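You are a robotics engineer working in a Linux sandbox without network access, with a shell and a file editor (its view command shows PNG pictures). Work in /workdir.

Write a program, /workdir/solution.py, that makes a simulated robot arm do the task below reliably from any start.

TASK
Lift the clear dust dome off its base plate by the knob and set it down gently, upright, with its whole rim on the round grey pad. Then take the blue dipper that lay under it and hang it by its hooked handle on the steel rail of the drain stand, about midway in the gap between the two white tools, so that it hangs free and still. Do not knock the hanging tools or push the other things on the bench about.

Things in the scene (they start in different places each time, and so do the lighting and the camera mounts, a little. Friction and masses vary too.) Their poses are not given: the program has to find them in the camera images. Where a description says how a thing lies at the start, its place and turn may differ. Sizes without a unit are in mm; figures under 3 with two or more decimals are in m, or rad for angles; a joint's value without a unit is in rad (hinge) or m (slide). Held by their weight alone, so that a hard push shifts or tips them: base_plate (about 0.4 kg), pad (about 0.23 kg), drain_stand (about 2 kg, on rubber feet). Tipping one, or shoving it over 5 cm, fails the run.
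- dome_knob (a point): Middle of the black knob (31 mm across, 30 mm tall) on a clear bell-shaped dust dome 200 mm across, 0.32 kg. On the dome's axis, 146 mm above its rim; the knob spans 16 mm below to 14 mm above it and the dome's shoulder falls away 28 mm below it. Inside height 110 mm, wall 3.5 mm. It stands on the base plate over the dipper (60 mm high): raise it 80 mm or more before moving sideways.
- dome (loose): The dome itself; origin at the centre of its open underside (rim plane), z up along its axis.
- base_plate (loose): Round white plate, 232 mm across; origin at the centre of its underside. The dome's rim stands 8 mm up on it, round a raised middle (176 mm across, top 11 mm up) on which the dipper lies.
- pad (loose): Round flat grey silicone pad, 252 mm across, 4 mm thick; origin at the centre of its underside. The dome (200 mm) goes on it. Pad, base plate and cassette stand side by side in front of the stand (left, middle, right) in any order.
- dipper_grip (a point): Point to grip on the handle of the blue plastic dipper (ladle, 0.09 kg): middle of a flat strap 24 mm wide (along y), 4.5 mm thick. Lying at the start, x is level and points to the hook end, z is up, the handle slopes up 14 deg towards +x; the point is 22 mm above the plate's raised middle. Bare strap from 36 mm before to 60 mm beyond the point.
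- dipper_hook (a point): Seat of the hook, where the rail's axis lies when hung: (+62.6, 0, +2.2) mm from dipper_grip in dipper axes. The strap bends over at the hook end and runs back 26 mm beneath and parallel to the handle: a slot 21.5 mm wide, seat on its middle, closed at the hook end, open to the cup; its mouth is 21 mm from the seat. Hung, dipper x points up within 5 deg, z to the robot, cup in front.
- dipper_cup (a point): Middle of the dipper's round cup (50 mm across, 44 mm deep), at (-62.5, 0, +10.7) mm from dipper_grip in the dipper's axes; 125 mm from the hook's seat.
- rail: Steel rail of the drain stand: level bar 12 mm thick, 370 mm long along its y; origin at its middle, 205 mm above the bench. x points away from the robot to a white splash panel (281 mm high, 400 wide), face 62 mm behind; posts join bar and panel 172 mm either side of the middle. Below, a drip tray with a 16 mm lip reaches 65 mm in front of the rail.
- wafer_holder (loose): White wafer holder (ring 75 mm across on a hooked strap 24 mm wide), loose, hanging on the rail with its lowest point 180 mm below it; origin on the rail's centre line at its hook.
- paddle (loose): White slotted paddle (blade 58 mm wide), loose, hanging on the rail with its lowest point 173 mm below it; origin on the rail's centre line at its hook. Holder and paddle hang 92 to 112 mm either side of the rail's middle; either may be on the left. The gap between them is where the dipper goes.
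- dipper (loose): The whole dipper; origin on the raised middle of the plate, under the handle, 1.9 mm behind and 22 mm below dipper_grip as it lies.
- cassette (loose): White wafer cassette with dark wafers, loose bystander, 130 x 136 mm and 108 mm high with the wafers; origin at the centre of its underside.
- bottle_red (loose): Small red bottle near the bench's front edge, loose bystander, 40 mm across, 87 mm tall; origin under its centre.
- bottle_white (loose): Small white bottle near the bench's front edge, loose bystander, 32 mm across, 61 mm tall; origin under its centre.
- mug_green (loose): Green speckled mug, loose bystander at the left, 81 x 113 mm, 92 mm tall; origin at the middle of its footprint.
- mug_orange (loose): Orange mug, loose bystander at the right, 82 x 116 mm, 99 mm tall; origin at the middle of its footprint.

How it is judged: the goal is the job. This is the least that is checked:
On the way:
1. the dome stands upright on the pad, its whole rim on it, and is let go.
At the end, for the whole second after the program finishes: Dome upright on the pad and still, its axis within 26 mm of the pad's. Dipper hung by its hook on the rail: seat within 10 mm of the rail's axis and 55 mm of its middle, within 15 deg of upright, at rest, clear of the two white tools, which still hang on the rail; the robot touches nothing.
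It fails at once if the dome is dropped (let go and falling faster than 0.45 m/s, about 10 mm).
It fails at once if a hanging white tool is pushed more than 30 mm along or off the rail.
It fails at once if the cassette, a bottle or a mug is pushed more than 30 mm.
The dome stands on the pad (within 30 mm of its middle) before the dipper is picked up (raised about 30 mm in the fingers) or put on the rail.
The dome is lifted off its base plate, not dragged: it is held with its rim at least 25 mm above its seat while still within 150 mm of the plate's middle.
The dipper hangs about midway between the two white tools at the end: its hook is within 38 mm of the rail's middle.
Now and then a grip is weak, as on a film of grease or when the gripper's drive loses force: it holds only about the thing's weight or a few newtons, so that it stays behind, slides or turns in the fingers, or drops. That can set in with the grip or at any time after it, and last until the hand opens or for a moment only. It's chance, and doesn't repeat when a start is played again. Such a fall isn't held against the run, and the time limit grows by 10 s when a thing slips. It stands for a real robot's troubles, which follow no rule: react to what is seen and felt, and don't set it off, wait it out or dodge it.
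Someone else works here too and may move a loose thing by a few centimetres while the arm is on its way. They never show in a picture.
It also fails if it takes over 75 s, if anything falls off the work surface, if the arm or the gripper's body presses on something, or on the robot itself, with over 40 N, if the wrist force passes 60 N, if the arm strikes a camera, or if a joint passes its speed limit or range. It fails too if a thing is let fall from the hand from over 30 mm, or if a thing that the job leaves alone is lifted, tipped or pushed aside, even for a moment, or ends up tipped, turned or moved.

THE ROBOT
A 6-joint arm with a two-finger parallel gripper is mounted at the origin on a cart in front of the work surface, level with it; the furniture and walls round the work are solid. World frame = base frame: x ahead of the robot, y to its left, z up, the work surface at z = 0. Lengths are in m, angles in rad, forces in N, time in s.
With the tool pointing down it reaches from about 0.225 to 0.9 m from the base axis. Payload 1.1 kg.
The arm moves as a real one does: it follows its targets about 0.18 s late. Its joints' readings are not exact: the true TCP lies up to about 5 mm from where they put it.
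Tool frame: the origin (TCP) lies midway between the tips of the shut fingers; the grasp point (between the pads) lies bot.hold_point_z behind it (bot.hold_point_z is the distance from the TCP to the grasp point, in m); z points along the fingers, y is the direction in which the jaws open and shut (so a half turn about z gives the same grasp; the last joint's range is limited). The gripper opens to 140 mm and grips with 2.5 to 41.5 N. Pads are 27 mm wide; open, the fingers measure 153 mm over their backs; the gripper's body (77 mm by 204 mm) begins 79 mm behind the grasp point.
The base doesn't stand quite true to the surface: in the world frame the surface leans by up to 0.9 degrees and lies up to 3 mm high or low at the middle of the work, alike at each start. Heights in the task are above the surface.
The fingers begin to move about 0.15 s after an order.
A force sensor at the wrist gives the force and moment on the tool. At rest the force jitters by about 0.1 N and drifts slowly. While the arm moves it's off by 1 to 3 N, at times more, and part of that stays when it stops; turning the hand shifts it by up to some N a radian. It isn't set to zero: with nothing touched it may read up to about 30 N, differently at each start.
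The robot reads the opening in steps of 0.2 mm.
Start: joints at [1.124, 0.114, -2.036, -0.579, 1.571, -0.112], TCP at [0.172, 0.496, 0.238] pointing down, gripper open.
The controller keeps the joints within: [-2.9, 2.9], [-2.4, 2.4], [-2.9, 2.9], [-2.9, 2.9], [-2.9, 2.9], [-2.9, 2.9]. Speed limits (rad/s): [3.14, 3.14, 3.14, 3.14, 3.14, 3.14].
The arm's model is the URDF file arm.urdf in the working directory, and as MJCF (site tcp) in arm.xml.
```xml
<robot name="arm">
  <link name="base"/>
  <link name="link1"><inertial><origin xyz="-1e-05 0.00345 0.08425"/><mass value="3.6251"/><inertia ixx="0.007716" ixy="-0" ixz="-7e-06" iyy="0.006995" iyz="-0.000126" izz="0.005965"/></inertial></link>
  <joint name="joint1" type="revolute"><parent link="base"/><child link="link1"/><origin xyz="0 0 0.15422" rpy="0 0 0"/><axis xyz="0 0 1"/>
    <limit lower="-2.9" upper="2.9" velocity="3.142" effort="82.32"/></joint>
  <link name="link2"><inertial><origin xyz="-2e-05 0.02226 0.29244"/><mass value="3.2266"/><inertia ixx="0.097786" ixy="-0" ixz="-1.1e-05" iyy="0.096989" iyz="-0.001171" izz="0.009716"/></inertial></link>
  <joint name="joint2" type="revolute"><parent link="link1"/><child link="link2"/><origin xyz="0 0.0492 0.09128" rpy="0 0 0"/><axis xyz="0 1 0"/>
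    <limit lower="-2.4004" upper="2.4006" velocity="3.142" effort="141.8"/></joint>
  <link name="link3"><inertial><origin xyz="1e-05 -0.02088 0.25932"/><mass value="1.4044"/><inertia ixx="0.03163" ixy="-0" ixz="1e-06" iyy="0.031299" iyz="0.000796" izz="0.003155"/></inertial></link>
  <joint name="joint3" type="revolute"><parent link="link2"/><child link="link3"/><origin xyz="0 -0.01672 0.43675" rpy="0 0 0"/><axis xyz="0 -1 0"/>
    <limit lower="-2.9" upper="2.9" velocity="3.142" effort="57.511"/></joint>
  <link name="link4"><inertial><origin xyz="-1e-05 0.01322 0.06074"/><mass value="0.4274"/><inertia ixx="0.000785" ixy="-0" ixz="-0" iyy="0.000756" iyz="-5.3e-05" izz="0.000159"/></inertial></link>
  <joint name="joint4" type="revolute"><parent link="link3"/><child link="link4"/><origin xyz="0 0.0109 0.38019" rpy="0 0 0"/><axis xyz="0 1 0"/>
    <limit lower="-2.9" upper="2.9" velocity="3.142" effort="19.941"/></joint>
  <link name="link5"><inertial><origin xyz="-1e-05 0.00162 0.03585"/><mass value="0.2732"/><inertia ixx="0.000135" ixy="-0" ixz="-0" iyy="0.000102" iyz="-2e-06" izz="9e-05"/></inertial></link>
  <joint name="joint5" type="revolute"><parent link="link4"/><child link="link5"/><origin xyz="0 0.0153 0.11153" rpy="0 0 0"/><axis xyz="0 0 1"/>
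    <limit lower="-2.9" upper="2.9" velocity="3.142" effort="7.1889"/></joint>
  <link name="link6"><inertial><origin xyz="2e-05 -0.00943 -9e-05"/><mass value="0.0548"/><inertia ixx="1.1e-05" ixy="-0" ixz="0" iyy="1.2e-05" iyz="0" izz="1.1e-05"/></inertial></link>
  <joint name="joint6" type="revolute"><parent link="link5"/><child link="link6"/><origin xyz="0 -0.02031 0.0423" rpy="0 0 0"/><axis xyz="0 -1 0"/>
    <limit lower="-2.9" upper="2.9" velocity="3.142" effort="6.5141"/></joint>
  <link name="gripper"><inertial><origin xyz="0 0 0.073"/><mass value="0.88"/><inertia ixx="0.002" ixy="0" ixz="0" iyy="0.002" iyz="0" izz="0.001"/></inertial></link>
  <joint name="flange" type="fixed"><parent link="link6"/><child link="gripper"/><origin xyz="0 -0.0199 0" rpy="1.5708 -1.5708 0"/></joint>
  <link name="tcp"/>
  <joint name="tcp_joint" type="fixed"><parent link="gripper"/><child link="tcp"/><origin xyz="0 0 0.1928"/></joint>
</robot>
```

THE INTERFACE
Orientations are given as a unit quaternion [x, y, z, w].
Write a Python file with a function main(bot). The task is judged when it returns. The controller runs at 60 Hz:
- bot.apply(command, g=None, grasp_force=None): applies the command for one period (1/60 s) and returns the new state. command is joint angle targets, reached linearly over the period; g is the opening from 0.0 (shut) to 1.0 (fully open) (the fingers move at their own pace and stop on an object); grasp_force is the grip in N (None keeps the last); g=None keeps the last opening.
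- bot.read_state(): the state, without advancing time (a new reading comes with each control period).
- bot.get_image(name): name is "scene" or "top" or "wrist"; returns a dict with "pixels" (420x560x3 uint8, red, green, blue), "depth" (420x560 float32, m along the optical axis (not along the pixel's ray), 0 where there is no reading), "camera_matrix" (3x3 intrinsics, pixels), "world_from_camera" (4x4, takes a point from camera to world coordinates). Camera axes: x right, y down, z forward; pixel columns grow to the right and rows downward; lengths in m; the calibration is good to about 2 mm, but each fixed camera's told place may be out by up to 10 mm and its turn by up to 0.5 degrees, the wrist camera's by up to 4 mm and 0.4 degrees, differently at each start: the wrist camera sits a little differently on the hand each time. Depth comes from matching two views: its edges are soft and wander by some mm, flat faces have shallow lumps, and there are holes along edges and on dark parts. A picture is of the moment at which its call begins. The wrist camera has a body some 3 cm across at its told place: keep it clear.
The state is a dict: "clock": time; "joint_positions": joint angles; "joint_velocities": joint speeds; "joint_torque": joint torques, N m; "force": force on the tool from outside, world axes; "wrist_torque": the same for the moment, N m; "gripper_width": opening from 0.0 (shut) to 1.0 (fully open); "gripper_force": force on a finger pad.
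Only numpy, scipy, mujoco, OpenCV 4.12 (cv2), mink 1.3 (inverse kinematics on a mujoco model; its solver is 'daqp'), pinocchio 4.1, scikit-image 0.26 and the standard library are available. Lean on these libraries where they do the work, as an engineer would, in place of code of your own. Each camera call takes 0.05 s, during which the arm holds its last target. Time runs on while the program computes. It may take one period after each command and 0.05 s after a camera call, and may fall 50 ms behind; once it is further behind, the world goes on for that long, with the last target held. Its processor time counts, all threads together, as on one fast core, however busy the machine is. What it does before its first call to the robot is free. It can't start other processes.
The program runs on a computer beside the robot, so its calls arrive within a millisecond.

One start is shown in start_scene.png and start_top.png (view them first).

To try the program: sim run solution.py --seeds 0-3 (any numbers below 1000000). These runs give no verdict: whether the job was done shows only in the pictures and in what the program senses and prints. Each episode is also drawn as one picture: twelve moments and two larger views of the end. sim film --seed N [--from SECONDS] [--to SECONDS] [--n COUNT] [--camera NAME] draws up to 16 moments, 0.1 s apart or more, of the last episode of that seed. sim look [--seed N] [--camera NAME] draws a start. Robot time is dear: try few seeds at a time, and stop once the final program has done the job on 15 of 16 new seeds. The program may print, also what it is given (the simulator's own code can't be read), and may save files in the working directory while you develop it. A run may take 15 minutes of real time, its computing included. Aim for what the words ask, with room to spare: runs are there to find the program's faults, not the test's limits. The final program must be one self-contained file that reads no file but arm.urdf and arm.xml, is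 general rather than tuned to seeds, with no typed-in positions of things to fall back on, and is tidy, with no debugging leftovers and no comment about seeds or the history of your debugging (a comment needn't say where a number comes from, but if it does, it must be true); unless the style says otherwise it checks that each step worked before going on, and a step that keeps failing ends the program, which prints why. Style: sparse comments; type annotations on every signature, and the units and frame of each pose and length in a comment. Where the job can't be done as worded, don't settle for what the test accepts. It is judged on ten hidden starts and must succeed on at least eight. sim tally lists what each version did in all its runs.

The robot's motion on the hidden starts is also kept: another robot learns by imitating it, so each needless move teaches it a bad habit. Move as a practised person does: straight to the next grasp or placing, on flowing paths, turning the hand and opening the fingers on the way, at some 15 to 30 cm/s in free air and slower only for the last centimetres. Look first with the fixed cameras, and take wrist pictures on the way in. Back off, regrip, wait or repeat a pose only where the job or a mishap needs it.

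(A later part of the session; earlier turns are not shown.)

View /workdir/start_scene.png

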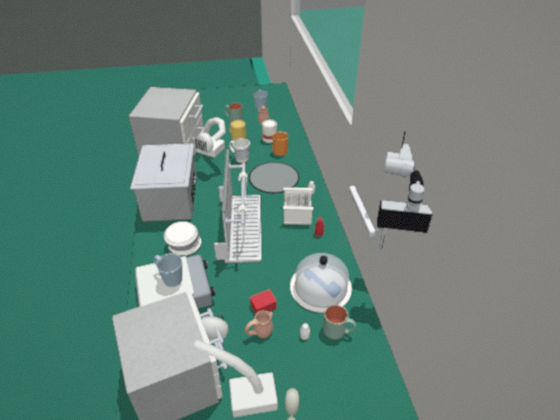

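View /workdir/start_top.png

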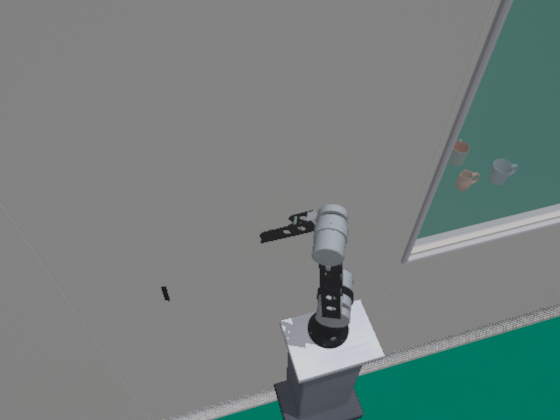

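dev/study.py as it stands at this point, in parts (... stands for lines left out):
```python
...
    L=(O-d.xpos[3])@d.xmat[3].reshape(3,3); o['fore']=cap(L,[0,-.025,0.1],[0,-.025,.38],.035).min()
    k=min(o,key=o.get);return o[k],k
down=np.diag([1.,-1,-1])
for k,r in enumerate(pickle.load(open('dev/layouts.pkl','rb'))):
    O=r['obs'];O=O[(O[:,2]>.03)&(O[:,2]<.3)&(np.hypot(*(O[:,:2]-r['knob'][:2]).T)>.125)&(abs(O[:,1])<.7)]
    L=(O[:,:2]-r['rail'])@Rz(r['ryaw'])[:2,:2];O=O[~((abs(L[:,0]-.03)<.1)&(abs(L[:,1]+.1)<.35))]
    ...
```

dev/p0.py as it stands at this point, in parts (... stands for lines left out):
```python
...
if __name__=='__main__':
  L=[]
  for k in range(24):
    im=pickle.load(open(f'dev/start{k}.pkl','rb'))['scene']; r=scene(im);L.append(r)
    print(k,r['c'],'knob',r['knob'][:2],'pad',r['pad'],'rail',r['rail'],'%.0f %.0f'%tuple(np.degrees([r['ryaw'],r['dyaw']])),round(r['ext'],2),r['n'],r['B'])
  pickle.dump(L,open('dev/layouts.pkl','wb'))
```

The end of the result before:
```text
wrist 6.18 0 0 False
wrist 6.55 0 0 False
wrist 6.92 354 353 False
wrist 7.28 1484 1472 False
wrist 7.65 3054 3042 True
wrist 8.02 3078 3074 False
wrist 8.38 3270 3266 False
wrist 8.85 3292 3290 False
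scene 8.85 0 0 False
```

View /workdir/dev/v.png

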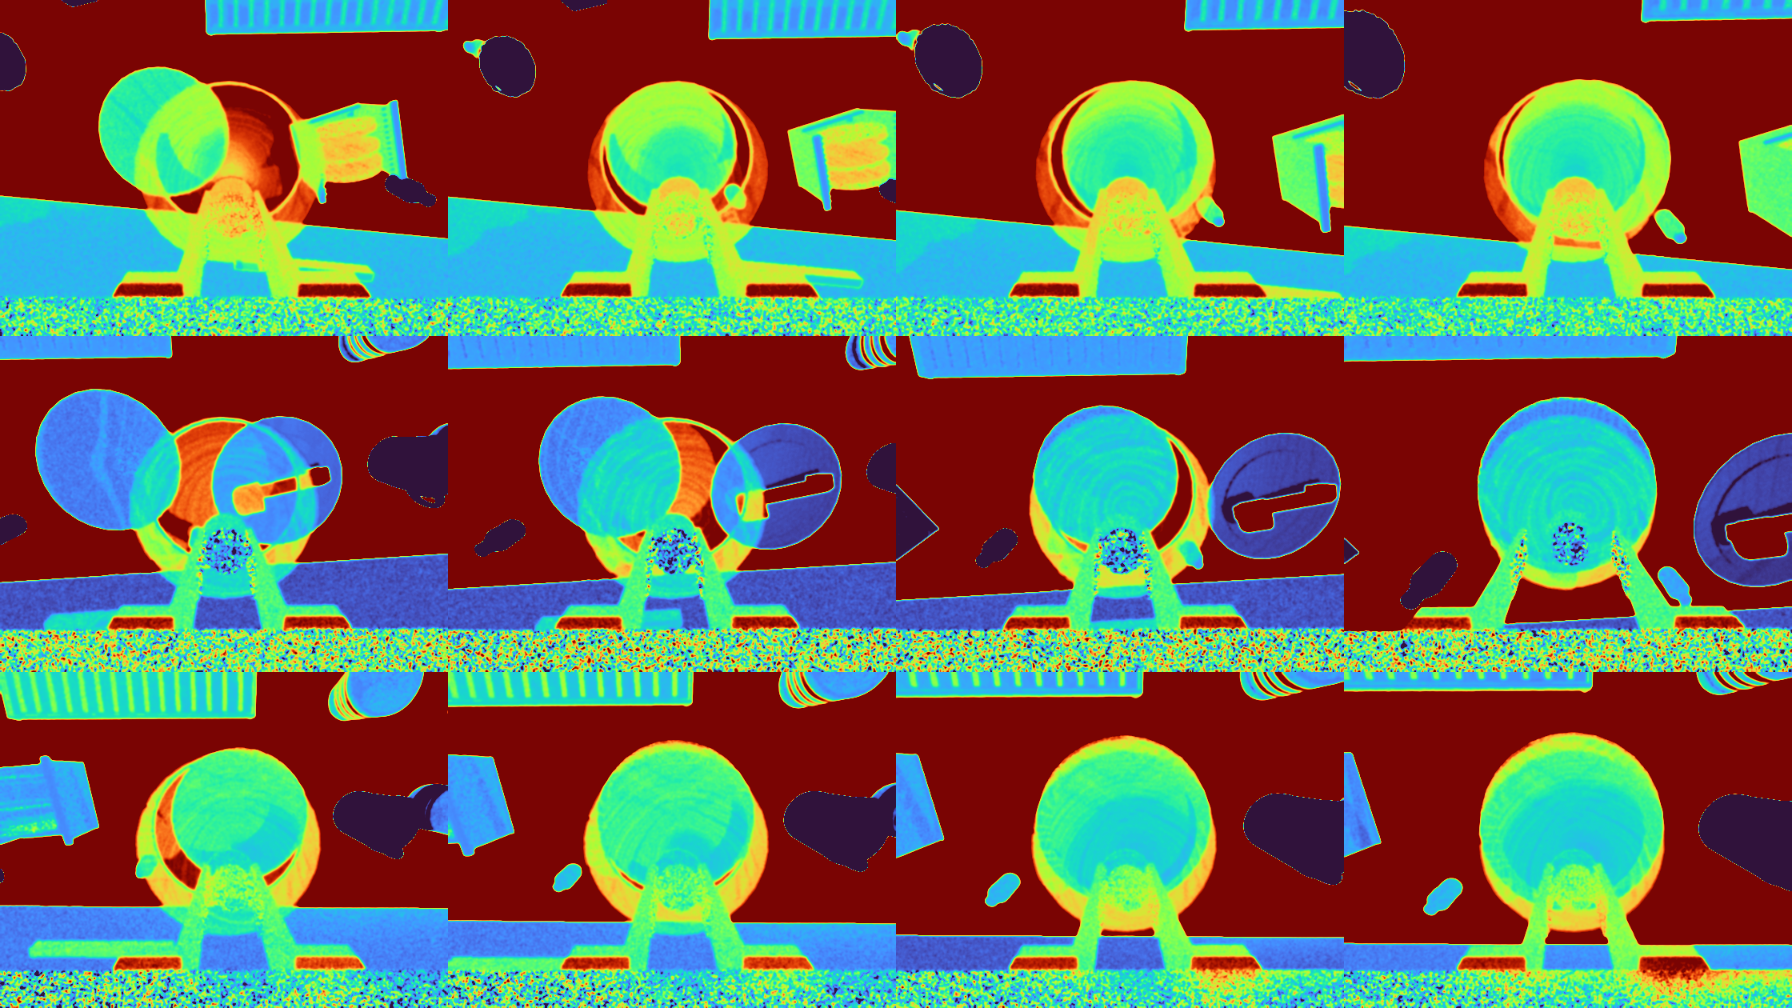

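```bash
cd /workdir; cp solution.py dev/v1.py; python - <<'E'
s=open('solution.py').read()
def rep(a,b,n=1):
    global s
    assert a in s,a
    s=s.replace(a,b) if n==0 else s.replace(a,b,n)
def between(a,b,new):
    global s
    i=s.index(a);j=s.index(b,i);s=s[:i]+new+s[j:]

rep("0.27, 0.15, 0.05, 0.012","0.28, 0.15, 0.05, 0.007")
rep("TURN_RATE = 1.2","TURN_RATE = 1.3")
rep("TRIES = 5","TRIES = 6")
rep("DOME_SEAT, PLATE_TOP, PLATE_RADIUS = 0.008, 0.011, 0.116","DOME_SEAT, PLATE_TOP = 0.008, 0.011")
rep("GRIP_HEIGHT = 0.022  # m, grip point above what the dipper lies on\n","")
rep("import cv2\n","import cv2\n")
rep("from typing import Any","from itertools import product\nfrom typing import Any")
rep('''def thin(''','''def levelled(frame: Array) -> Array:
    """The pose turned about its origin by the least that makes its z axis vertical."""
    turn = Rotation.align_vectors([UP], [frame[:3, 2]])[0].as_rotvec()
    return pose(frame[:3, 3], turn) @ shifted(frame, -frame[:3, 3])


def thin(''')
rep('''def box_distance(''','''def one_per_cell(points: Array) -> Array:
    """One of the points for each cubic centimetre that has any."""
    cells = (points / 0.01).round().astype(int) @ (1 << 20, 1 << 10, 1)
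    return points[np.unique(cells, return_index=True)[1]]


def box_distance(''')
rep('''    [(0, y, RAIL_RADIUS) for y in np.linspace(-0.19, 0.19, 39)]''','''    [(x, y, z) for y in np.linspace(-0.19, 0.19, 39) for x, z in ((0, RAIL_RADIUS), (-RAIL_RADIUS, 0))]''')
rep('''STAND_POINTS =''','''DIPPER_POINTS = np.vstack([  # dipper frame
    revolved(CUP_SECTION, 16)[:, [2, 0, 1]] + UP * CUP_MIDDLE[2],
    [(x, side * STRAP_WIDTH / 2, z) for x, z in STRAP_SECTION / 1000 for side in (-1, 1)]])
STAND_POINTS =''')

between("        red, green, blue = cv2.split","        self.valid &=",'''        red, green, blue = cv2.split(picture["pixels"].astype(np.float32))
        total = red + green + blue + 30
        self.blue = (blue - np.maximum(green, red) > 0.14 * total) & (blue > 40)
        self.dark = total < 190
        self.greenness = (green - red) / total
        self.green = (self.greenness > 0.08) & ~self.blue
        # Depth smears across edges, leaving points in mid-air along the line of sight.
        filled = np.where(depth > 0, depth, grown(depth, 3))
        step = cv2.morphologyEx(filled, cv2.MORPH_GRADIENT, np.ones((3, 3), np.uint8))
        self.steep = step > (10 if self.close else 6) * filled / self.matrix[0, 0]
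        self.valid = (depth > 0) & ~self.steep
''')
rep('''class View:''','''def grown(image: Array, size: int) -> Array:
    """Each pixel replaced by the largest in a square of a size (pixels) round it."""
    return cv2.dilate(image.astype(np.float32), np.ones((size, size), np.uint8))


class View:''')
rep("(self.height > height) & ~self.blue, stride)","(self.height > height) & (grown(self.blue, 7) == 0), stride)")
rep('''        beside = cv2.dilate((self.low & self.green).astype(np.uint8), np.ones((3, 3), np.uint8))
        rays = self.points[self.low & ~self.green & (beside > 0)] - self.camera[:3, 3]
''','''        beside = grown(self.low & self.green, 3) > 0
        rays = self.points[self.low & ~self.green & beside] - self.camera[:3, 3]
''')
between("def search_footprint","def fit_stand",'''def match_outline(view: View, footprint: Shape, headings: Vector, near: Array | None,
                  avoid: Array | None = None) -> tuple[Array, float]:
    """Pose (z = 0) at which a flat footprint best meets the bench's green, and the share of it that does.

    The search is round near, or else over the arm's reach but away from avoid. Faint edges
    count as much as strong ones, so that the pad is found even through the dome.
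    """
    middle, reach, cell = ((0.45, 0.0), 0.7, 0.005) if near is None else (near[:2, 3], 0.21, 0.002)  # m
    count = int(reach / cell)
    places = middle + (np.moveaxis(np.indices((2 * count + 1,) * 2), 0, -1) - count) * cell
    corner = view.above_bench(places[0, 0], PAD_TOP) - view.camera[:3, 3]
    steps = cell * np.array([(0, 1, -view.bench[1]), (1, 0, -view.bench[0])])
    mapping = view.matrix @ view.camera[:3, :3].T @ np.vstack([steps, corner]).T

    def from_above(image: Array) -> Array:
        return cv2.warpPerspective(image, mapping, places.shape[:2], flags=cv2.INTER_LINEAR | cv2.WARP_INVERSE_MAP)

    usable = (grown(view.steep, 5) == 0) & (view.depth > 0.2 - (view.depth == 0))
    usable = grown(from_above(usable.astype(np.float32)) < 0.99, 3) == 0
    slopes = np.stack(np.gradient(from_above(cv2.GaussianBlur(view.greenness, (0, 0), 1.0))))
    slopes *= usable / np.maximum(grown(np.hypot(*slopes), 7), 0.003 if view.close else 0.02)
    allowed = away(places, near) < 0.07 if avoid is None else away(places, avoid) > 0.17
    offsets = np.pad((places - middle).reshape(-1, 2), ((0, 0), (0, 1)))
    found = []
    for heading in headings:
        outside = footprint(to_local(pose(turn=UP * heading), offsets)).reshape(places.shape[:2])
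        half = int(np.abs(np.argwhere(outside < 2 * cell) - count).max())
        window = np.s_[count - half:count + half + 1]
        normals = np.stack(np.gradient(np.clip(outside[window, window] / cell + 0.5, 0, 1)))
        scores = sum(cv2.filter2D(slope, -1, normal, borderType=cv2.BORDER_CONSTANT)
                     for slope, normal in zip(slopes, normals)) * allowed / np.hypot(*normals).sum()
        best = np.unravel_index(scores.argmax(), scores.shape)
        found.append((pose((*places[best], 0), UP * heading), float(scores[best])))
    return max(found, key=lambda item: item[1])


def find_pad(view: View, near: Array | None, avoid: Array | None = None) -> Array | None:
    """Pose of the middle of the pad's top."""
    pad, share = match_outline(view, pad_footprint, [0.0], near, avoid)
    return pose(view.above_bench(pad[:2, 3], PAD_TOP)) if share > (0.25 if view.close else 0.15) else None


def find_stand(view: View, pad: Array) -> Array | None:
    """Rough pose of the rail anywhere in the picture but on the pad."""
    return fit_stand(view, match_outline(view, tray_footprint, np.radians(np.arange(-18, 19, 3)), None, pad)[0])


''')
between("def find_dome(","def dipper_points",'''def find_standing_dome(view: View) -> Array | None:
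    """Pose of the dome anywhere in the picture, standing about upright."""
    points = view.sample((view.height > 0.04) & (view.height < 0.2), 2)
    tops = one_per_cell(view.sample((view.height > 0.11) & (view.height < 0.18), 2))
    if len(tops) == 0:
        return None

    def support(top: Array) -> float:
        local = points - top + UP * 0.12
        misfit = dome_shape(local[np.hypot(local[:, 0], local[:, 1]) < 0.11])
        return float(np.sum(np.abs(misfit) < 0.008) - np.sum(misfit < -0.015))

    return fit_dome(view, pose(max(thin(tops, 250), key=support) - UP * 0.12))


def find_fallen_dome(view: View) -> Array | None:
    """Pose of the dome at any lean, by its black knob in a wrist picture."""
    points = view.standing(0.02, 2)
    black = view.dark & ~view.green & (view.height > 0.04) & (view.depth > 0)
    count, labels, stats, _ = cv2.connectedComponentsWithStats(grown(black, 3).astype(np.uint8))
    for label in range(1, count):
        if not 150 < stats[label, cv2.CC_STAT_AREA] < 6000:
            continue
        blob = view.sample((labels == label) & black, 1)
        if len(blob) < 30:
            continue
        knob = np.median(blob, axis=0)
        reach = np.linalg.norm(points - knob, axis=1)
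        shoulder = points[(reach > 0.035) & (reach < 0.07)]
        if len(shoulder) < 100:
            continue
        axis = np.linalg.svd(thin(shoulder, 300) - shoulder.mean(axis=0), full_matrices=False)[2][2]
        axis *= np.sign(axis @ (knob - shoulder.mean(axis=0)))
        guess = pose(knob - 0.155 * axis, Rotation.align_vectors([axis], [UP])[0].as_rotvec())
        dome = fit_dome(view, guess)
        if dome is not None and np.linalg.norm(to_local(dome, knob) - UP * 0.15) < 0.02:
            return dome
    return None


''')
between("class Kinematics:","    def __init__(self) -> None:\n        self.model",'''class Kinematics:
    # Rounded boxes round the arm: the frame, then middle, half sizes and rounding (m) in it.
    PARTS = (("tcp", (0, 0, -0.143), (0.0385, 0.102, 0.0525), 0.0),  # gripper's body
             ("tcp", (0.082, -0.004, -0.172), (0, 0, 0), 0.022),  # wrist camera
             ("tcp", (0, 0, -0.227), (0, 0, 0.028), 0.024),
             ("link4", (0, 0.015, 0.07), (0, 0, 0.07), 0.024),
             ("link4", (0, -0.02, 0), (0, 0.04, 0), 0.033),
             ("link3", (0, -0.025, 0.24), (0, 0, 0.14), 0.033))
    FINGERS = ((0, 0, -0.045), (0.0135, 0.034, 0.045))  # tool frame, m: middle and half sizes

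''')
rep('''    def frame(self, name: str = "tcp", kind: str = "site") -> Array:
        return self.state.get_transform_frame_to_world(name, kind).as_matrix()''','''    def frame(self, name: str = "tcp") -> Array:
        return self.state.get_transform_frame_to_world(name, "site" if name == "tcp" else "body").as_matrix()''')
between("    def clearance(","class Path:",'''    def clearance(self, tools: Sequence[Array], joints: Array, obstacles: Array, held: Array | None = None) -> float:
        """Least gap (m) from the arm to the bench and to obstacle points, over a run of TCP poses.

        The fingers have to work close to things, so their gap counts fourfold.
        held is the pose of the dipper in the tool frame, if it is carried.
        """
        def gap(part: Array, half: Vector, points: Array) -> float:
            lowest = part[2, 3] - np.abs(part[2, :3]) @ half
            return box_distance(np.abs(to_local(part, points)) - half).min(initial=lowest)

        least = np.inf
        for tool in tools:
            joints = self.inverse(tool, joints, 15)
            if distance(self.frame(), tool) > 0.002 or angle_between(self.frame(), tool) > 0.02:
                return -np.inf
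            near = obstacles[np.abs(obstacles - tool[:3, 3]).max(axis=1) < 0.4]
            for name, middle, half, rounding in self.PARTS:
                least = min(least, gap(self.frame(name) @ pose(middle), half, near) - rounding)
            least = min(least, 4 * gap(tool @ pose(self.FINGERS[0]), self.FINGERS[1], near + UP * 1e-9))
            if held is not None:
                cup = to_world(tool @ held, CUP_MIDDLE)
                least = min(least, 2 * (np.linalg.norm(near - cup, axis=1).min(initial=1) - 0.033))
        return float(least)


''')
rep("near + UP * 1e-9))","near))")
rep('''        The fingers have to work close to things, so their gap counts fourfold.
''','''        The fingers and the dipper have to work close to things, so their gaps count manifold.
''')
rep('''    def __init__(self, keys: Keys) -> None:
''','''    def __init__(self, keys: Keys, final: float = 0.0) -> None:
        """final (m) is the last stretch, which is among things and may not be bent much."""
''')
rep('''        spans = np.hypot(np.linalg.norm(np.diff(curve[:, :3], axis=0), axis=1) / curve[1:, 7],
                         (turns[1:] * turns[:-1].inv()).magnitude() / TURN_RATE)
''','''        spans = np.linalg.norm([np.linalg.norm(np.diff(curve[:, :3], axis=0), axis=1) / curve[1:, 7],
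                                (turns[1:] * turns[:-1].inv()).magnitude() / TURN_RATE], ord=4, axis=0)
''')
rep('''        self.index = 0

''','''        self.index = 0
        outside = np.flatnonzero(np.linalg.norm(timed[:, :3] - timed[-1, :3], axis=1) >= final)
        self.entry = outside[-1] if len(outside) else 0  # where the last stretch begins

''')
between("    def retarget(","class Robot:",'''    @property
    def entered(self) -> bool:
        return self.index > self.entry

    def way_back(self) -> Array:
        """Poses back out of the last stretch."""
        return self.poses[self.entry:self.index][::-1]

    def reverse(self) -> None:
        """Make what is left of the path the way back out of the last stretch."""
        self.poses, self.index = self.way_back(), 0

    def retarget(self, goal: Array) -> None:
        """Bend what is left of the path so that it ends at a new goal."""
        shift, turn = goal[:3, 3] - self.goal[:3, 3], turn_between(self.goal, goal)
        size = max(np.linalg.norm(shift), 0.08 * np.linalg.norm(turn))  # m
        if size < 0.0007:
            return
        count = int((0.15 + size / 0.08) / PERIOD)
        done, rest = self.poses[:self.index], self.poses[self.index:]
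        if size > 0.007:  # take it up before the last stretch, backing out of that if need be
            done = np.concatenate([done, self.way_back()])
            before = self.poses[self.index:self.entry]
            pause = np.tile(self.poses[self.entry], (max(0, count - len(before)), 1, 1))
            rest = np.concatenate([before, pause, self.poses[self.entry:]])
            self.entry = len(done) + len(before) + len(pause)
        rest = np.concatenate([rest, np.tile(self.goal, (max(0, count + 1 - len(rest)), 1, 1))])
        weights = (1 - np.cos(np.pi * np.minimum(np.arange(len(rest)) / count, 1)))[:, None] / 2
        rest[:, :3, 3] += weights * shift
        rest[:, :3, :3] = Rotation.from_rotvec(weights * turn).as_matrix() @ rest[:, :3, :3]
        self.poses = np.concatenate([done, rest])


''')
between("    @property\n    def usual_force","    def step(",'''    @property
    def gripping(self) -> bool:
        return self.opening == 0 and self.width > 0.002

    @property
    def grip_weak(self) -> bool:
        return max(self.squeezes) < GRIP / 2

    @property
    def push(self) -> Array:
        """The force (N) that has just come on the hand; the reading of a moment ago serves as zero."""
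        forces = np.array(self.forces)
        return forces[-2:].mean(axis=0) - np.median(forces[:-6], axis=0)

''')
rep('''        self.scene_correction =''','''        self.squeezes = deque([0.0], maxlen=8)  # N, the latest forces on a finger pad
        self.scene_correction =''')
rep('''        self.forces.append(self.state["force"])
''','''        self.forces.append(self.state["force"])
        self.squeezes.append(self.state["gripper_force"])
''')
between("    def set_jaws(","    def look(",'''    def open_jaws(self, opening: float) -> None:
        """Open the jaws to a width (m) and wait until they are about there."""
        self.opening = opening
        for _ in range(60):
            if self.width > opening - 0.012:
                return
            self.step()

    def shut_jaws(self) -> None:
        self.opening = 0.0
        for _ in range(90):
            self.step()
            if self.width < 0.002 or min(list(self.squeezes)[-3:]) > 1:
                return

''')
rep("np.linalg.norm(self.force - self.usual_force) > 18","np.linalg.norm(self.push) > 18")
s=s[:s.index("# ---------------------------------------------------------------- the job")]
s+='''# ---------------------------------------------------------------- the job

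def required(found: Array | None, name: str) -> Array:
    if found is None:
        raise Mishap(f"the {name} is not to be seen")
    return found


def knob_grasp(dome: Array, heading: float) -> Array:
    """TCP pose on the knob, along the dome's axis, with the camera's side turned to a heading (rad)."""
    tilt = Rotation.align_vectors([dome[:3, 2]], [UP])[0].as_rotvec()
    return pose(dome[:3, 3], tilt) @ pose(UP * KNOB_TIPS, UP * heading) @ FINGERS_DOWN


def strap_grasp(lean: float, quarter: int = 0, flip: bool = False) -> Array:
    """TCP pose in the dipper frame, with the hand leaning (rad) from square-on towards the hook.

    The hand comes from the cup's side, or so many quarter turns round the handle from there.
    The camera is towards the hook unless flipped.
    """
    along, back = (-0.008, 0.007) if quarter % 2 else (0.0, 0.004)  # m, keeps the fingertips off the bench
    return (pose((along, 0, 0), (quarter * np.pi / 2, 0, 0)) @ pose(UP * back, (0, lean, 0))
            @ FINGERS_DOWN @ pose(UP * HOLD_POINT, UP * np.pi * flip))


def hanging_pose(rail: Array, swing: float = 0.0) -> Array:
    """Pose of the hung dipper; swing (rad) holds its cup out towards the robot."""
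    return rail @ pose(turn=(0, swing - np.pi / 2 - HANDLE_SLOPE, 0)) @ pose(-SEAT)


def hooking_keys(rail: Array, held: Array, swing: float) -> Keys:
    """The way onto the rail for a dipper held at a pose in the tool frame."""
    # The rail's axis in the dipper frame (m): round the hook's tip, then up the slot to just short of the seat.
    course = (((0.020, 0, -0.065), 0.12), ((0.023, 0, -0.035), 0.07), ((0.027, 0, -0.0135), SLOW),
              ((0.046, 0, -0.013), SLOW), (SEAT - (0.0012, 0, 0), 0.02))
    tool = np.linalg.inv(held)
    return [(hanging_pose(rail, swing) @ pose(SEAT - place) @ tool, speed) for place, speed in course]


def landing_keys(tool: Array) -> Keys:
    """The way down to, and a little past, a TCP pose at which the thing in the hand should touch."""
    return [(raised(tool, 0.025), 0.09), (raised(tool, 0.005), 0.03), (raised(tool, 0.001), CREEP),
            (raised(tool, -OVERTRAVEL), CREEP)]


class Job:
    def __init__(self, bot: Any) -> None:
        self.robot = Robot(bot)
        scene = self.robot.look("scene")
        dome = required(find_standing_dome(scene), "dome")
        self.plate = pose(scene.above_bench(dome[:2, 3], PLATE_TOP))  # middle of its top
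        self.dome = raised(self.plate, DOME_SEAT - PLATE_TOP)
        self.pad = required(find_pad(scene, None, self.plate), "pad")
        self.rail = required(find_stand(scene, self.pad), "drain stand")
        self.dipper = self.plate  # as last seen
        self.dipper_known = False
        self.held = np.eye(4)  # pose in the tool frame of the thing in the hand
        self.slipping = False  # the grip gave way at once, so the thing is better gripped anew
        self.first_scene: View | None = scene
        self.bystanders = np.empty((0, 3))  # points (m) on the things that stand about
        self.trip: list[View] = []  # wrist pictures from carrying the dome

    def run(self) -> None:
        for step, name in ((self.move_dome, "move the dome"), (self.hang_dipper, "hang the dipper")):
            for attempt in range(TRIES):
                try:
                    step(attempt > 0)
                    break
                except Mishap as mishap:
                    print(f"At {self.robot.state['clock']:.1f} s: {mishap}.")
            else:
                raise Failure(f"could not {name} in {TRIES} tries")

    # ---- getting about

    def note_bystanders(self, view: View, dome: Array, correction: Vector = (0, 0, 0)) -> None:
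        """Remember what stands on the bench in a picture, but for the dome (at a pose) and the stand."""
        points = view.standing(0.03, 4 if view.close else 1) + correction
        front = view.sample(view.low & view.green, 6)[:, 0].min(initial=1.0)
        on_stand = tray_footprint(to_local(self.rail, points)) < 0.03
        on_dome = dome_shape(to_local(dome, points)) < (0.015 if view.close else 0.035)
        on_bench = (points[:, 0] > front) & (points[:, 2] < 0.3)
        self.bystanders = one_per_cell(np.vstack([self.bystanders, points[on_bench & ~on_stand & ~on_dome]]))

    def clearance(self, tools: Sequence[Array], held: Array | None = None, dome: bool = True) -> float:
        obstacles = [self.bystanders, to_world(self.rail, STAND_POINTS)]
        obstacles += [to_world(self.dome, DOME_POINTS)] if dome else []
        return self.robot.kinematics.clearance(tools, self.robot.joints, np.vstack(obstacles), held)

    def way_out(self, tool: Array, rise: float) -> Array:
        """The TCP pose raised (m), and drawn out from under the rail if it is there."""
        x, y, z = to_local(self.rail, tool[:3, 3])
        under = x > -0.05 and abs(y) < STAND_HALF_WIDTH + 0.03 and z < -0.04
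        return shifted(tool, UP * rise / 2 - self.rail[:3, 0] * (x + 0.07)) if under else raised(tool, rise)

    def travel(self, ending: Keys, height: float, final: float = 0.0, held: Array | None = None) -> Path:
        """The lowest clear path that arches over a height (m, world z) to some last key poses."""
        start = self.robot.target
        out = self.way_out(start, 0.04)
        ends = min(self.clearance([start], held), self.clearance([key for key, _ in ending], held))
        tried = []
        for extra in (0.0, 0.04, 0.08, 0.13):
            keys = [(start, 0.09)]
            if height + extra > start[2, 3] + 0.03 or level_distance(out, start) > 0:
                keys.append((out, MEDIUM))
            for key in (keys[-1][0], ending[0][0]):
                if height + extra > key[2, 3] + 0.02:
                    keys.append((raised(key, height + extra - key[2, 3]), FAST))
            path = Path(keys + ending, final)
            gap = self.clearance(path.poses[:path.entry + 1:10], held)
            tried.append((gap, extra, path))
            print('  path', extra, round(gap, 4), round(ends, 4))  # DBG
            if gap >= min(ROOM, ends - 0.004):
                break
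        gap, _, path = max(tried, key=lambda item: item[0] - 0.02 * item[1])
        if gap < min(0.0, ends - 0.004):
            raise Mishap("there is no clear way for the arm")
        return path

    def arch_height(self, goal: Array) -> float:
        """World z (m) to pass over on the way to a TCP pose: little for a small correction."""
        start = self.robot.target
        return goal[2, 3] + min(0.16, 2 * level_distance(start, goal) + 0.1 * angle_between(start, goal))

    def look_for(self, find: Callable[[View], Array | None]) -> Array | None:
        """Pose of a thing in the wrist camera's view, once it has come to rest."""
        last, misses = None, 0
        for _ in range(20):
            found = find(self.robot.look())
            if found is not None and last is not None:
                if distance(found, last) < 0.004 and np.linalg.norm(found[:3, 2] - last[:3, 2]) < 0.06:
                    return found
            misses += found is None
            if misses == 3:
                break
            last = found
            self.robot.wait(0.1)
        return None

    def look_over(self, spot: Array) -> None:
        """Bring the wrist camera over a point (m), looking in under the rail at a far one."""
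        pitch = np.clip(2 * (np.hypot(spot[0], spot[1]) - 0.45), 0, 0.45)
        tool = (pose((spot[0], spot[1], 0.26), UP * heading_of(self.rail))
                @ pose((-0.2 * pitch, 0, 0), (0, -pitch, 0)) @ FINGERS_DOWN)
        self.robot.follow(self.travel([(tool, MEDIUM)], 0.24))
        self.robot.wait(0.1)

    def land(self, path: Path, watch: Callable[[View], None] | None, weight: float) -> None:
        """Follow a path that ends in landing_keys until the hand is relieved of a weight (N)."""
        robot = self.robot

        def stop() -> bool:
            low = robot.tool[2, 3] - path.goal[2, 3] < OVERTRAVEL + 0.005
            return not robot.gripping or (path.entered and robot.push[2] > (weight if low else 7))

        if not robot.follow(path, watch, stop) and path.entered:
            robot.halt()

    def put_back(self, gap: float) -> None:
        """Lower the thing in the hand by a gap (m) to where it came from, and let go of it."""
        robot = self.robot
        if gap > 0.003:
            down = raised(robot.tool, -gap)
            keys = [key for key in landing_keys(down) if key[0][2, 3] < robot.target[2, 3]]
            self.land(Path([(robot.target, SLOW), *keys], 1.0), None, 1.5)
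        robot.open_jaws(0.06)

    # ---- the dome

    def move_dome(self, again: bool) -> None:
        if again and self.recover_dome():
            return
        if not self.robot.gripping:
            self.grip_knob()
        self.carry_dome()
        self.release_dome()

    def dome_is_placed(self) -> bool:
        return level_distance(self.dome, self.pad) < 0.017 and lean_of(self.dome) < 0.05

    def recover_dome(self) -> bool:
        """Find the dome after a mishap; True if it has ended up well on the pad."""
        robot = self.robot
        robot.wait(0.15)
        view = robot.look()
        dome = fit_dome(view, view.tool @ self.held) if robot.gripping else None
        if dome is not None and abs(robot.width - KNOB_WIDTH) < 0.008:
            self.dome, self.held = dome, np.linalg.inv(view.tool) @ dome
            if not self.slipping:
                return False
            self.put_back(dome[2, 3] - self.lifted_from[2, 3])
        self.slipping = False
        robot.opening = 0.085
        dome = self.look_for(find_fallen_dome)
        if dome is None:
            rough = find_standing_dome(robot.look("scene"))
            self.dome = levelled(self.dome) if rough is None else rough
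            self.dome[2, 3] = self.pad[2, 3]
            self.look_over(self.dome[:3, 3])
            dome = self.look_for(find_fallen_dome)
        self.dome = required(dome, "dome")
        pad = find_pad(robot.look(), self.pad)
        self.pad = self.pad if pad is None else pad
        print('  found dome', self.dome[:3, 3].round(3), round(lean_of(self.dome), 2), self.pad[:3, 3].round(3))  # DBG
        if self.dome_is_placed():
            self.digest_trip()
        return self.dome_is_placed()

    def grip_knob(self) -> None:
        robot = self.robot
        options = []
        for turn in (0.0, 0.8, -0.8, 1.5, -1.5):
            heading = heading_of(self.rail) + turn
            options.append((self.clearance([knob_grasp(self.dome, heading)], dome=False), heading))
            if options[-1][0] > ROOM:
                break
        gap, heading = max(options)
        if gap < 0:
            raise Mishap("there is no room for the hand at the knob")
        goal = knob_grasp(self.dome, heading)
        keys = [(goal @ pose(-UP * 0.05), MEDIUM), (goal, SLOW)]
        aside = np.linalg.norm(to_local(goal, robot.target[:3, 3])[:2])
        if aside > 0.06:
            keys.insert(0, (raised(keys[0][0], 0.07), FAST))
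        if robot.target[2, 3] < keys[0][0][2, 3] - 0.03 and aside > 0.01:
            keys.insert(0, (raised(robot.target, 0.05), MEDIUM))
        elif aside < 0.01 and distance(robot.target, goal) < 0.055:
            del keys[0]
        path = Path([(robot.target, FAST if aside > 0.06 else MEDIUM), *keys], 0.036)
        unseen = 0

        def watch(view: View) -> None:
            nonlocal unseen
            dome = fit_dome(view, self.dome)
            unseen = unseen + 1 if dome is None else 0
            if dome is not None:
                # A lean within the error of the fit is taken for none, keeping the knob where it was seen.
                knob = pose(UP * KNOB_TIPS)
                self.dome = dome if lean_of(dome) > 0.06 else levelled(dome @ knob) @ np.linalg.inv(knob)
                self.note_bystanders(view, dome)
                path.retarget(knob_grasp(self.dome, heading))
            elif unseen > 1 and path.time_left < 1.0:
                raise Mishap("the dome is not where it was")

        robot.opening = 0.085
        if not robot.follow(path, watch, lambda: path.entered and robot.push[2] > 7):
            robot.halt()
        robot.opening = 0.0
        robot.step()
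        if self.first_scene is not None:
            self.register_scene(self.first_scene)
        robot.shut_jaws()
        self.held = np.linalg.inv(robot.tool) @ self.dome
        if abs(robot.width - KNOB_WIDTH) > 0.006:
            robot.open_jaws(0.085)
            raise Mishap("the fingers missed the knob")

    def register_scene(self, first: View) -> None:
        """Line the scene camera up with the wrist camera, by the dome as both see it now."""
        dome = fit_dome(self.robot.look("scene"), self.dome)
        correction = np.zeros(3) if dome is None else self.dome[:3, 3] - dome[:3, 3]
        self.robot.scene_correction = correction
        self.pad, self.rail = shifted(self.pad, correction), shifted(self.rail, correction)
        self.note_bystanders(first, shifted(self.plate, correction), correction)
        self.dipper = self.plate = pose(self.dome[:3, 3] + UP * (PLATE_TOP - DOME_SEAT))
        self.first_scene = None

    def carry_dome(self) -> None:
        robot = self.robot
        start, gripped = robot.target, self.held
        self.lifted_from = self.dome

        def resting() -> Array:
            """TCP pose at which the dome, as it is held, stands on the middle of the pad."""
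            dome = levelled(start @ self.held)
            return shifted(dome, self.pad[:3, 3] + UP * 0.001 - dome[:3, 3]) @ np.linalg.inv(self.held)

        line = np.linspace(self.dome[:2, 3], self.pad[:2, 3], 12)
        things = np.vstack([self.bystanders, raised(self.plate, 0.065)[:3, 3]])
        under = np.linalg.norm(things[:, None, :2] - line, axis=2).min(axis=1) < DOME_RADIUS + 0.015
        tops = things[under & (things[:, 2] < 0.15), 2]
        rim_height = max(tops.max(initial=self.pad[2, 3]), self.dome[2, 3]) + 0.032
        end = resting()
        top = raised(end, rim_height - self.pad[2, 3])
        across = np.r_[end[:2, 3] - start[:2, 3], 0]
        bend = across * min(0.4, 0.1 / (np.linalg.norm(across) + 1e-6))
        up = shifted(top, -across)
        path = Path([(start, 0.08), (raised(start, 0.62 * (up[2, 3] - start[2, 3])), MEDIUM), (up, FAST),
                     (shifted(up, bend), FAST), (shifted(top, -bend), FAST), (top, FAST), *landing_keys(end)],
                    OVERTRAVEL + 0.015)

        def track(view: View) -> None:
            dome = fit_dome(view, view.tool @ self.held)
            if dome is None or not robot.gripping:
                raise Mishap("the dome left the fingers")
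            self.dome, self.held = dome, np.linalg.inv(view.tool) @ dome
            pad = find_pad(view, self.pad)
            self.pad = self.pad if pad is None else pad
            print('  carry', round(robot.state['clock'], 2), (self.held[:3, 3] - gripped[:3, 3]).round(4), round(robot.state['gripper_force'], 1), None if pad is None else pad[:3, 3].round(4))  # DBG

        def watch(view: View) -> None:
            track(view)
            self.trip.append(view)
            self.slipping = level_distance(robot.target, start) < 0.004 and not path.entered and (
                robot.grip_weak or self.held[2, 3] - gripped[2, 3] > 0.01)
            if self.slipping:
                raise Mishap("the dome is slipping")
            path.retarget(raised(resting(), -OVERTRAVEL))

        self.land(path, watch, 2.2)
        track(robot.look())
        print('  landed', round(robot.state['clock'], 2), (self.dome[:3, 3] - self.pad[:3, 3]).round(4))  # DBG
        if self.dome[2, 3] - self.pad[2, 3] > 0.005:
            raise Mishap("the dome did not come down on the pad")

    def release_dome(self) -> None:
        robot = self.robot
        robot.opening = 0.07
        robot.step()
        self.digest_trip()
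        robot.open_jaws(0.06)
        self.dome = required(fit_dome(robot.look(), self.dome), "dome")
        print('  released', round(robot.state['clock'], 2), (self.dome[:3, 3] - self.pad[:3, 3]).round(4), round(lean_of(self.dome), 3))  # DBG
        if not self.dome_is_placed():
            raise Mishap("the dome does not stand well on the pad")

    def digest_trip(self) -> None:
        """Take the stand, the bystanders and the dipper from the pictures of the dome's last trip."""
        views, self.trip = self.trip[-12:], []
        for view in sorted(views, key=lambda view: view.tool[2, 3])[-4:]:
            rail = fit_stand(view, self.rail)
            self.rail = self.rail if rail is None else rail
            dome = view.tool @ self.held
            if np.median(np.abs(dome_shape(to_local(dome, view.standing(dome[2, 3] + 0.08, 8))))) < 0.003:
                self.note_bystanders(view, dome)
        spans = [np.linalg.norm(np.ptp(view.sample(view.blue, 3), axis=0)) if view.blue.sum() > 500 else 0
                 for view in views]
        for index in np.argsort(spans)[:-3:-1]:
            dipper = find_dipper(views[index])
            if dipper is not None:
                self.dipper, self.dipper_known = dipper, True
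                break

    # ---- the dipper

    def hang_dipper(self, again: bool) -> None:
        robot = self.robot
        if again:
            self.recover_dipper()
        for _ in range(3):
            if not robot.gripping:
                self.locate_dipper()
                if self.dipper_is_hung():
                    break
                self.grip_dipper(self.choose_grasp())
            swing, gap = self.choose_swing(self.held)
            if gap > 0.004:
                self.hook_dipper(swing)
                break
            self.lay_dipper()
        else:
            raise Mishap("the dipper cannot be gripped so as to hang it")
        self.release_dipper()

    def dipper_is_hung(self) -> bool:
        x, y, z = to_local(self.rail, to_world(self.dipper, SEAT))
        return np.hypot(x, z) < 0.007 and abs(y) < 0.025 and angle_between(self.dipper, hanging_pose(self.rail)) < 0.4

    def recover_dipper(self) -> None:
        """Take stock after a mishap, leaving the hand either open or with a sound hold on the dipper."""
        robot = self.robot
        robot.wait(0.15)
        view = robot.look()
        held = find_held_dipper(view, self.held) if robot.gripping else None
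        self.dipper_known = False
        if held is not None:
            self.held, self.dipper = held, view.tool @ held
            gap = (to_world(self.dipper, DIPPER_POINTS) - to_world(self.lifted_from, DIPPER_POINTS).min(axis=0))[:, 2].min()
            if self.slipping:
                self.put_back(gap)
        elif not robot.gripping:
            robot.opening = 0.06
        self.slipping = False

    def locate_dipper(self) -> None:
        if self.dipper_known:
            return
        robot = self.robot
        dipper = self.look_for(find_dipper)
        if dipper is None:
            points = dipper_points(robot.look("scene"))
            self.look_over(np.median(points, axis=0) if len(points) > 10 else self.dipper[:3, 3])
            dipper = self.look_for(find_dipper)
        if dipper is None:
            points = dipper_points(robot.look())
            self.dipper = pose(np.median(points, axis=0)) if len(points) > 50 else self.plate
        self.dipper, self.dipper_known = required(dipper, "dipper"), True
        print('  found dipper', round(robot.state['clock'], 2), self.dipper[:3, 3].round(3), self.dipper[2, :3].round(2), round(heading_of(self.dipper), 2))  # DBG

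    def choose_swing(self, held: Array) -> tuple[float, float]:
        """The swing (rad) to hook the dipper on with, and the clearance (m) that it leaves."""
        options = []
        for swing in np.radians((0, 7, 14)):
            keys = hooking_keys(self.rail, held, swing)
            options.append((swing, self.clearance([keys[2][0], keys[-1][0]], held)))
            if options[-1][1] > 0.6 * ROOM:
                break
        return max(options, key=lambda option: merit(*option))

    def choose_grasp(self) -> Array:
        """TCP pose in the dipper frame that leaves most room both to pick the dipper up and to hang it.

        Failing any such, one by which it can be laid on the plate the right way up.
        """
        options = []
        for lean in np.radians((49, 54, 44, 59, 39, 64, 34, 69, 29)):
            grasp = strap_grasp(lean)
            picking = self.clearance([self.dipper @ grasp])
            if picking > 0.004:
                swing, hanging = self.choose_swing(np.linalg.inv(grasp))
                options.append((merit(swing, min(picking, hanging)), min(picking, hanging), grasp, lean, swing))
                if options[-1][0] >= ROOM:
                    break
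        options = [option for option in options if option[1] > 0.004]
        if options:
            print('  grasp', round(self.robot.state['clock'], 2), np.degrees(max(options, key=lambda option: option[0])[3:]).round(), round(max(options, key=lambda option: option[0])[1], 4), round(np.degrees(heading_of(self.dipper))), self.dipper[:3, 3].round(3), self.rail[:3, 3].round(3))  # DBG
            return max(options, key=lambda option: option[0])[2]
        grasps = [strap_grasp(lean, quarter, flip) for lean, quarter, flip
                  in product(np.radians((50, 35, 15)), range(4), (False, True))]
        grasps = [grasp for grasp in grasps if (self.dipper @ grasp)[2, 2] < -0.4
                  and self.clearance([self.dipper @ grasp]) > 0.004]
        return self.choose_laying([(grasp, self.dipper @ grasp) for grasp in grasps])[0]

    def choose_laying(self, holds: list[tuple[Array, Array]]) -> tuple[Array, Array]:
        """The best grasp and dipper pose for laying it on the plate so that it settles right way up.

        Each hold is a TCP pose in the dipper frame and the TCP's pose in the world beforehand.
        """
        options = []
        for slope, roll in product(np.radians((14, 25, 35, 45, 55, 62)), (0, 0.2, -0.2, 0.35, -0.35)):
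            attitude = pose(turn=(0, -slope, 0)) @ pose(turn=(roll, 0, 0))
            points = to_world(attitude, DIPPER_POINTS)
            attitude = shifted(attitude, (-0.075 - points[:, 0].min(), 0, -points[:, 2].min()))
            for (grasp, before), turn in product(holds, np.radians(np.arange(-90, 91, 30))):
                dipper = self.plate @ pose(turn=UP * (heading_of(self.rail) + turn)) @ attitude
                tool = dipper @ grasp
                if tool[2, 2] < -0.45:
                    effort = slope + 2 * abs(roll) + 0.1 * abs(turn) - 0.1 * np.trace(before[:3, :3].T @ tool[:3, :3])
                    options.append((effort + tool[2, 2], grasp, dipper))
        options.sort(key=lambda option: option[0])
        for _, grasp, dipper in options[:250]:
            if self.clearance([dipper @ grasp]) > 0.012:
                print('  laying', round(self.robot.state['clock'], 2), dipper[2, :3].round(2), grasp[:3, 2].round(2), (dipper @ grasp)[:3, 2].round(2))  # DBG
                return grasp, dipper
        raise Mishap("there is no room for the hand to handle the dipper")

    def grip_dipper(self, grasp: Array) -> None:
        robot = self.robot
        planned, goal = self.dipper, self.dipper @ grasp
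        height = self.arch_height(goal)
        ending = [(goal, 0.04)]
        if height > goal[2, 3] + 0.02 or distance(robot.target, goal) > 0.05:
            ending.insert(0, (self.way_out(goal, 0.05), MEDIUM))
        path = self.travel(ending, height, 0.035)
        unseen = 0

        def watch(view: View) -> None:
            nonlocal unseen
            dipper = find_dipper(view, self.dipper)
            print('  dipper', round(robot.state['clock'], 2), None if dipper is None else (dipper[:3, 3].round(4), dipper[2, :3].round(3), round(heading_of(dipper), 3)))  # DBG
            unseen = unseen + 1 if dipper is None else 0
            if dipper is not None:
                self.dipper = dipper
                moved = distance(dipper, planned) > 0.012 or angle_between(dipper, planned) > 0.15
                if moved and (angle_between(dipper, planned) > 0.6 or self.clearance([dipper @ grasp]) < 0.008):
                    raise Mishap("the dipper has moved")
                path.retarget(dipper @ grasp)
            elif unseen > 2 and path.time_left < 0.7:
                raise Mishap("the dipper is not where it was")

        robot.opening = 0.056
        if not robot.follow(path, watch, lambda: path.entered and np.linalg.norm(robot.push) > 7):
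            robot.halt()
        robot.shut_jaws()
        self.held, self.lifted_from = np.linalg.inv(robot.tool) @ self.dipper, self.dipper
        self.dipper_known = False
        if abs(robot.width - (STRAP_WIDTH if abs(grasp[1, 1]) > 0.5 else STRAP_THICKNESS)) > 0.004:
            robot.open_jaws(0.056)
            raise Mishap("the fingers missed the dipper's handle")
        self.held = np.linalg.inv(grasp)

    def track_held_dipper(self, view: View) -> None:
        if not self.robot.gripping:
            raise Mishap("the dipper left the fingers")
        held = find_held_dipper(view, self.held)
        self.held = self.held if held is None else held
        self.dipper = view.tool @ self.held

    def lay_dipper(self) -> None:
        """Lay the dipper on the plate, to grip it anew."""
        robot = self.robot
        _, place = self.choose_laying([(np.linalg.inv(self.held), robot.target)])
        tool = place @ np.linalg.inv(self.held)
        path = self.travel(landing_keys(tool), self.arch_height(tool), OVERTRAVEL + 0.015, self.held)

        def watch(view: View) -> None:
            self.track_held_dipper(view)
            dipper = path.goal @ self.held
            path.retarget(raised(path.goal, self.plate[2, 3] - OVERTRAVEL - to_world(dipper, DIPPER_POINTS)[:, 2].min()))

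        self.land(path, watch, 1.5)
        robot.open_jaws(0.056)
        robot.follow(Path([(robot.target, 0.09), (raised(robot.target @ pose(-UP * 0.03), 0.04), MEDIUM)]))
        self.dipper = place

    def hook_dipper(self, swing: float) -> None:
        robot = self.robot
        start, gripped = robot.target, self.held
        ending = hooking_keys(self.rail, self.held, swing)
        if distance(start, ending[0][0]) > 0.05:
            ending.insert(0, (shifted(ending[0][0], self.rail[:3, :3] @ (-0.035, 0, 0.025)), FAST))
        path = self.travel(ending, ending[0][0][2, 3], 0.05, self.held)
        unseen = 2

        def watch(view: View) -> None:
            nonlocal unseen
            self.track_held_dipper(view)
            rail = find_rail(view, self.rail)
            print('  hook', round(robot.state['clock'], 2), round(path.time_left, 1), round(robot.state['gripper_force'], 1), (to_world(self.held, SEAT) - to_world(gripped, SEAT)).round(4), round(turn_between(gripped, self.held)[1], 3), None if rail is None else (rail[:3, 3].round(4), round(heading_of(rail), 3)))  # DBG
            self.rail, unseen = (self.rail, unseen + 1) if rail is None else (rail, 0)
            if path.entered and unseen > 2:
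                raise Mishap("the rail is not to be seen")
            slid = distance(self.held, gripped) > 0.008 or angle_between(self.held, gripped) > 0.15
            just_lifted = level_distance(robot.target, self.lifted_from @ np.linalg.inv(gripped)) < 0.006
            self.slipping = just_lifted and (slid or robot.grip_weak)
            seated = distance(self.dipper, hanging_pose(self.rail)) < 0.02
            if self.slipping or (slid and not seated):
                raise Mishap("the dipper is slipping")
            path.retarget(hooking_keys(self.rail, self.held, swing)[-1][0])

        def stop() -> bool:
            if not robot.gripping:
                raise Mishap("the dipper left the fingers")
            return path.entered and np.linalg.norm(robot.push) > 5

        try:
            if not robot.follow(path, watch, stop):
                robot.halt()
                if distance(robot.tool, path.goal) > 0.006:
                    raise Mishap("the dipper caught on the rail")
        except Mishap:
            if path.entered and robot.gripping:
                path.reverse()
                robot.follow(path)
            raise
        robot.wait(0.1)
        self.dipper = robot.tool @ self.held

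    def release_dipper(self) -> None:
        """Let go, draw the hand back and see that the dipper hangs still."""
        robot = self.robot
        robot.open_jaws(0.056)
        swings = deque(maxlen=4)  # rad, about the rail

        def watch(view: View) -> None:
            rail = find_rail(view, self.rail)
            self.rail = self.rail if rail is None else rail
            self.dipper = required(find_dipper(view, self.dipper), "dipper")
            swings.append(turn_between(hanging_pose(self.rail), self.dipper) @ self.rail[:3, 1])
            print('  hung', round(robot.state['clock'], 2), rail is not None, to_local(self.rail, to_world(self.dipper, SEAT)).round(4), np.degrees(swings[-1]).round(1))  # DBG

        if distance(robot.target, self.dipper) < 0.06:
            back = robot.target @ pose(-UP * 0.05)
            robot.follow(Path([(robot.target, 0.1), (back, MEDIUM), (raised(back @ pose(-UP * 0.04), 0.02), MEDIUM)]),
                         watch, every=0.15)
        for _ in range(40):
            watch(robot.look())
            if not self.dipper_is_hung():
                raise Mishap("the dipper does not hang on the rail")
            if len(swings) == swings.maxlen and np.ptp(swings) < np.radians(1.2):
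                return
            robot.wait(0.1)
        raise Mishap("the dipper keeps swinging")


def main(bot: Any) -> None:
    try:
        Job(bot).run()
        print("Done: the dome stands on the pad and the dipper hangs on the rail.")
    except (Failure, Mishap) as reason:
        print(f"Stopped: {reason}.")
'''
rep('''def landing_keys(''','''def merit(swing: float, gap: float) -> float:
    """Worth (m) of a way to hang the dipper: room counts for it, and a swing (rad) at letting go against."""
    return min(gap, ROOM) - 0.05 * swing


def landing_keys(''')
rep("ROOM = 0.025","HOLD_POINT = 0.0115  # m, from the grasp point to the TCP\nOVERTRAVEL = 0.005  # m, how far past the expected touch a landing may go\nROOM = 0.025")
rep("        self.slipping = False  # the grip","        self.lifted_from = self.dome  # pose of that thing before it was lifted\n        self.slipping = False  # the grip")
open('solution.py','w').write(s)
E
cat > dev/t.py <<'E'
import sys,pickle,time; sys.path[:0]=['.','dev']
from solution import *
from rec_io import load
np.set_printoptions(precision=4,suppress=True,linewidth=170)
L=pickle.load(open('dev/layouts.pkl','rb'))
def tm(fn,*a):
    t=time.process_time();r=fn(*a);return r,round((time.process_time()-t)*1e3)
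for k in range(24):
    v=View(pickle.load(open(f'dev/start{k}.pkl','rb'))['scene'],None,np.zeros(3))
    d=find_standing_dome(v);(p,sh),t=tm(match_outline,v,pad_footprint,[0],None,d); (r,s2),t2=tm(match_outline,v,tray_footprint,np.radians(np.arange(-18,19,3)),None,p);r2=fit_stand(v,r)
    print(k,(d[:2,3]-L[k]['knob'][:2]).round(3),(p[:2,3]-L[k]['pad']).round(3),round(sh,2),t,(r[:2,3]-L[k]['rail']).round(3),round(s2,2),t2,r2 is not None)
K=Kinematics()
for k in (13,10,14):
    log,ims=load(k);v=View(ims[0][2],None,np.zeros(3));pad=find_pad(v,None,find_standing_dome(v))
    for n,s,im in ims[1:]:
        if n=='wrist' and 4<s['clock']<(11.7 if k==13 else 9):
            v=View(im,K.forward(s['joint_positions']),np.zeros(3));(p,sh),t=tm(match_outline,v,pad_footprint,[0],pad);d,t2=tm(find_fallen_dome,v);print(k,round(s['clock'],1),p[:2,3],round(sh,2),t,d is not None,t2)
            if sh>.25:pad=p
E
export OMP_NUM_THREADS=1 OPENBLAS_NUM_THREADS=1; python dev/t.py
```

```text
0 [ 0.   -0.01] [ 0.27 -0.2 ] 0.02 21 [-0.23  0.17] 0.06 185 False
1 [ 0.003 -0.004] [0.31 0.29] 0.06 18 [-0.155  0.495] 0.03 185 False
2 [-0.007 -0.006] [0.005 0.   ] 0.17 23 [-0.67  0.18] 0.03 211 False
3 [ 0.006 -0.003] [0. 0.] 0.13 18 [-0.22   0.435] 0.04 191 False
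4 [ 0.    -0.004] [0.27  0.095] 0.09 22 [-0.155 -0.51 ] 0.03 181 False
5 [-0.003 -0.01 ] [ 0.25 -0.05] 0.06 19 [ 0.37 -0.31] 0.02 189 False
6 [-0.001 -0.001] [-0.005  0.   ] 0.08 19 [0.02  0.005] 0.03 180 True
7 [-0.002 -0.007] [0.    0.005] 0.09 19 [ 0.035 -0.005] 0.05 195 True
8 [-0.002  0.   ] [0.2   0.095] 0.04 23 [-0.16  0.46] 0.03 202 False
9 [ 0.003 -0.004] [0.045 0.525] 0.07 20 [0.025 0.01 ] 0.04 190 True
10 [-0.001 -0.   ] [0.255 0.15 ] 0.09 22 [-0.01  0.4 ] 0.03 189 True
11 [-0.003 -0.001] [ 0.255 -0.125] 0.1 19 [-0.125  0.35 ] 0.03 181 False
12 [-0.002 -0.003] [ 0.005 -0.005] 0.08 19 [-0.285  0.515] 0.05 182 False
13 [-0.002 -0.008] [0.    0.005] 0.12 21 [-0.29   0.425] 0.06 198 False
14 [ 0.01  -0.004] [0.245 0.26 ] 0.04 20 [-0.14  0.28] 0.05 200 False
15 [-0.003 -0.003] [-0.08   0.545] 0.03 22 [-0.215  0.43 ] 0.03 205 False
16 [ 0.003 -0.003] [0.27  0.115] 0.08 21 [-0.17  -0.475] 0.05 174 False
17 [ 0.002 -0.005] [0.015 0.655] 0.06 20 [0.06  0.005] 0.03 181 True
18 [-0.001 -0.007] [-0.005 -0.005] 0.09 22 [-0.15  0.08] 0.03 190 False
19 [-0.004 -0.007] [0.245 0.31 ] 0.06 20 [-0.27  0.46] 0.03 196 False
20 [ 0.008 -0.002] [ 0.    -0.005] 0.1 20 [-0.245 -0.085] 0.08 198 False
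21 [0.003 0.002] [0.    0.005] 0.1 22 [ 0.395 -0.17 ] 0.06 190 False
22 [ 0.003 -0.004] [0.18  0.035] 0.04 19 [-0.09  0.43] 0.03 189 False
23 [-0.002 -0.004] [0.435 0.6  ] 0.04 20 [-0.16   0.205] 0.08 186 False
Traceback (most recent call last):
  File "/workdir/dev/t.py", line 17, in <module>
    v=View(im,K.forward(s['joint_positions']),np.zeros(3));(p,sh),t=tm(match_outline,v,pad_footprint,[0],pad);d,t2=tm(find_fallen_dome,v);print(k,round(s['clock'],1),p[:2,3],round(sh,2),t,d is not None,t2)
                                                                    ~~^^^^^^^^^^^^^^^^^^^^^^^^^^^^^^^^^^^^^^^
  File "/workdir/dev/t.py", line 7, in tm
    t=time.process_time();r=fn(*a);return r,round((time.process_time()-t)*1e3)
                            ~~^^^^
  File "/workdir/solution.py", line 346, in match_outline
    allowed = away(places, near) < 0.07 if avoid is None else away(places, avoid) > 0.17
              ~~~~^^^^^^^^^^^^^^
  File "/workdir/solution.py", line 101, in away
    return np.linalg.norm(points[..., :2] - frame[:2, 3], axis=-1)
                                            ~~~~~^^^^^^^
TypeError: 'NoneType' object is not subscriptable
```

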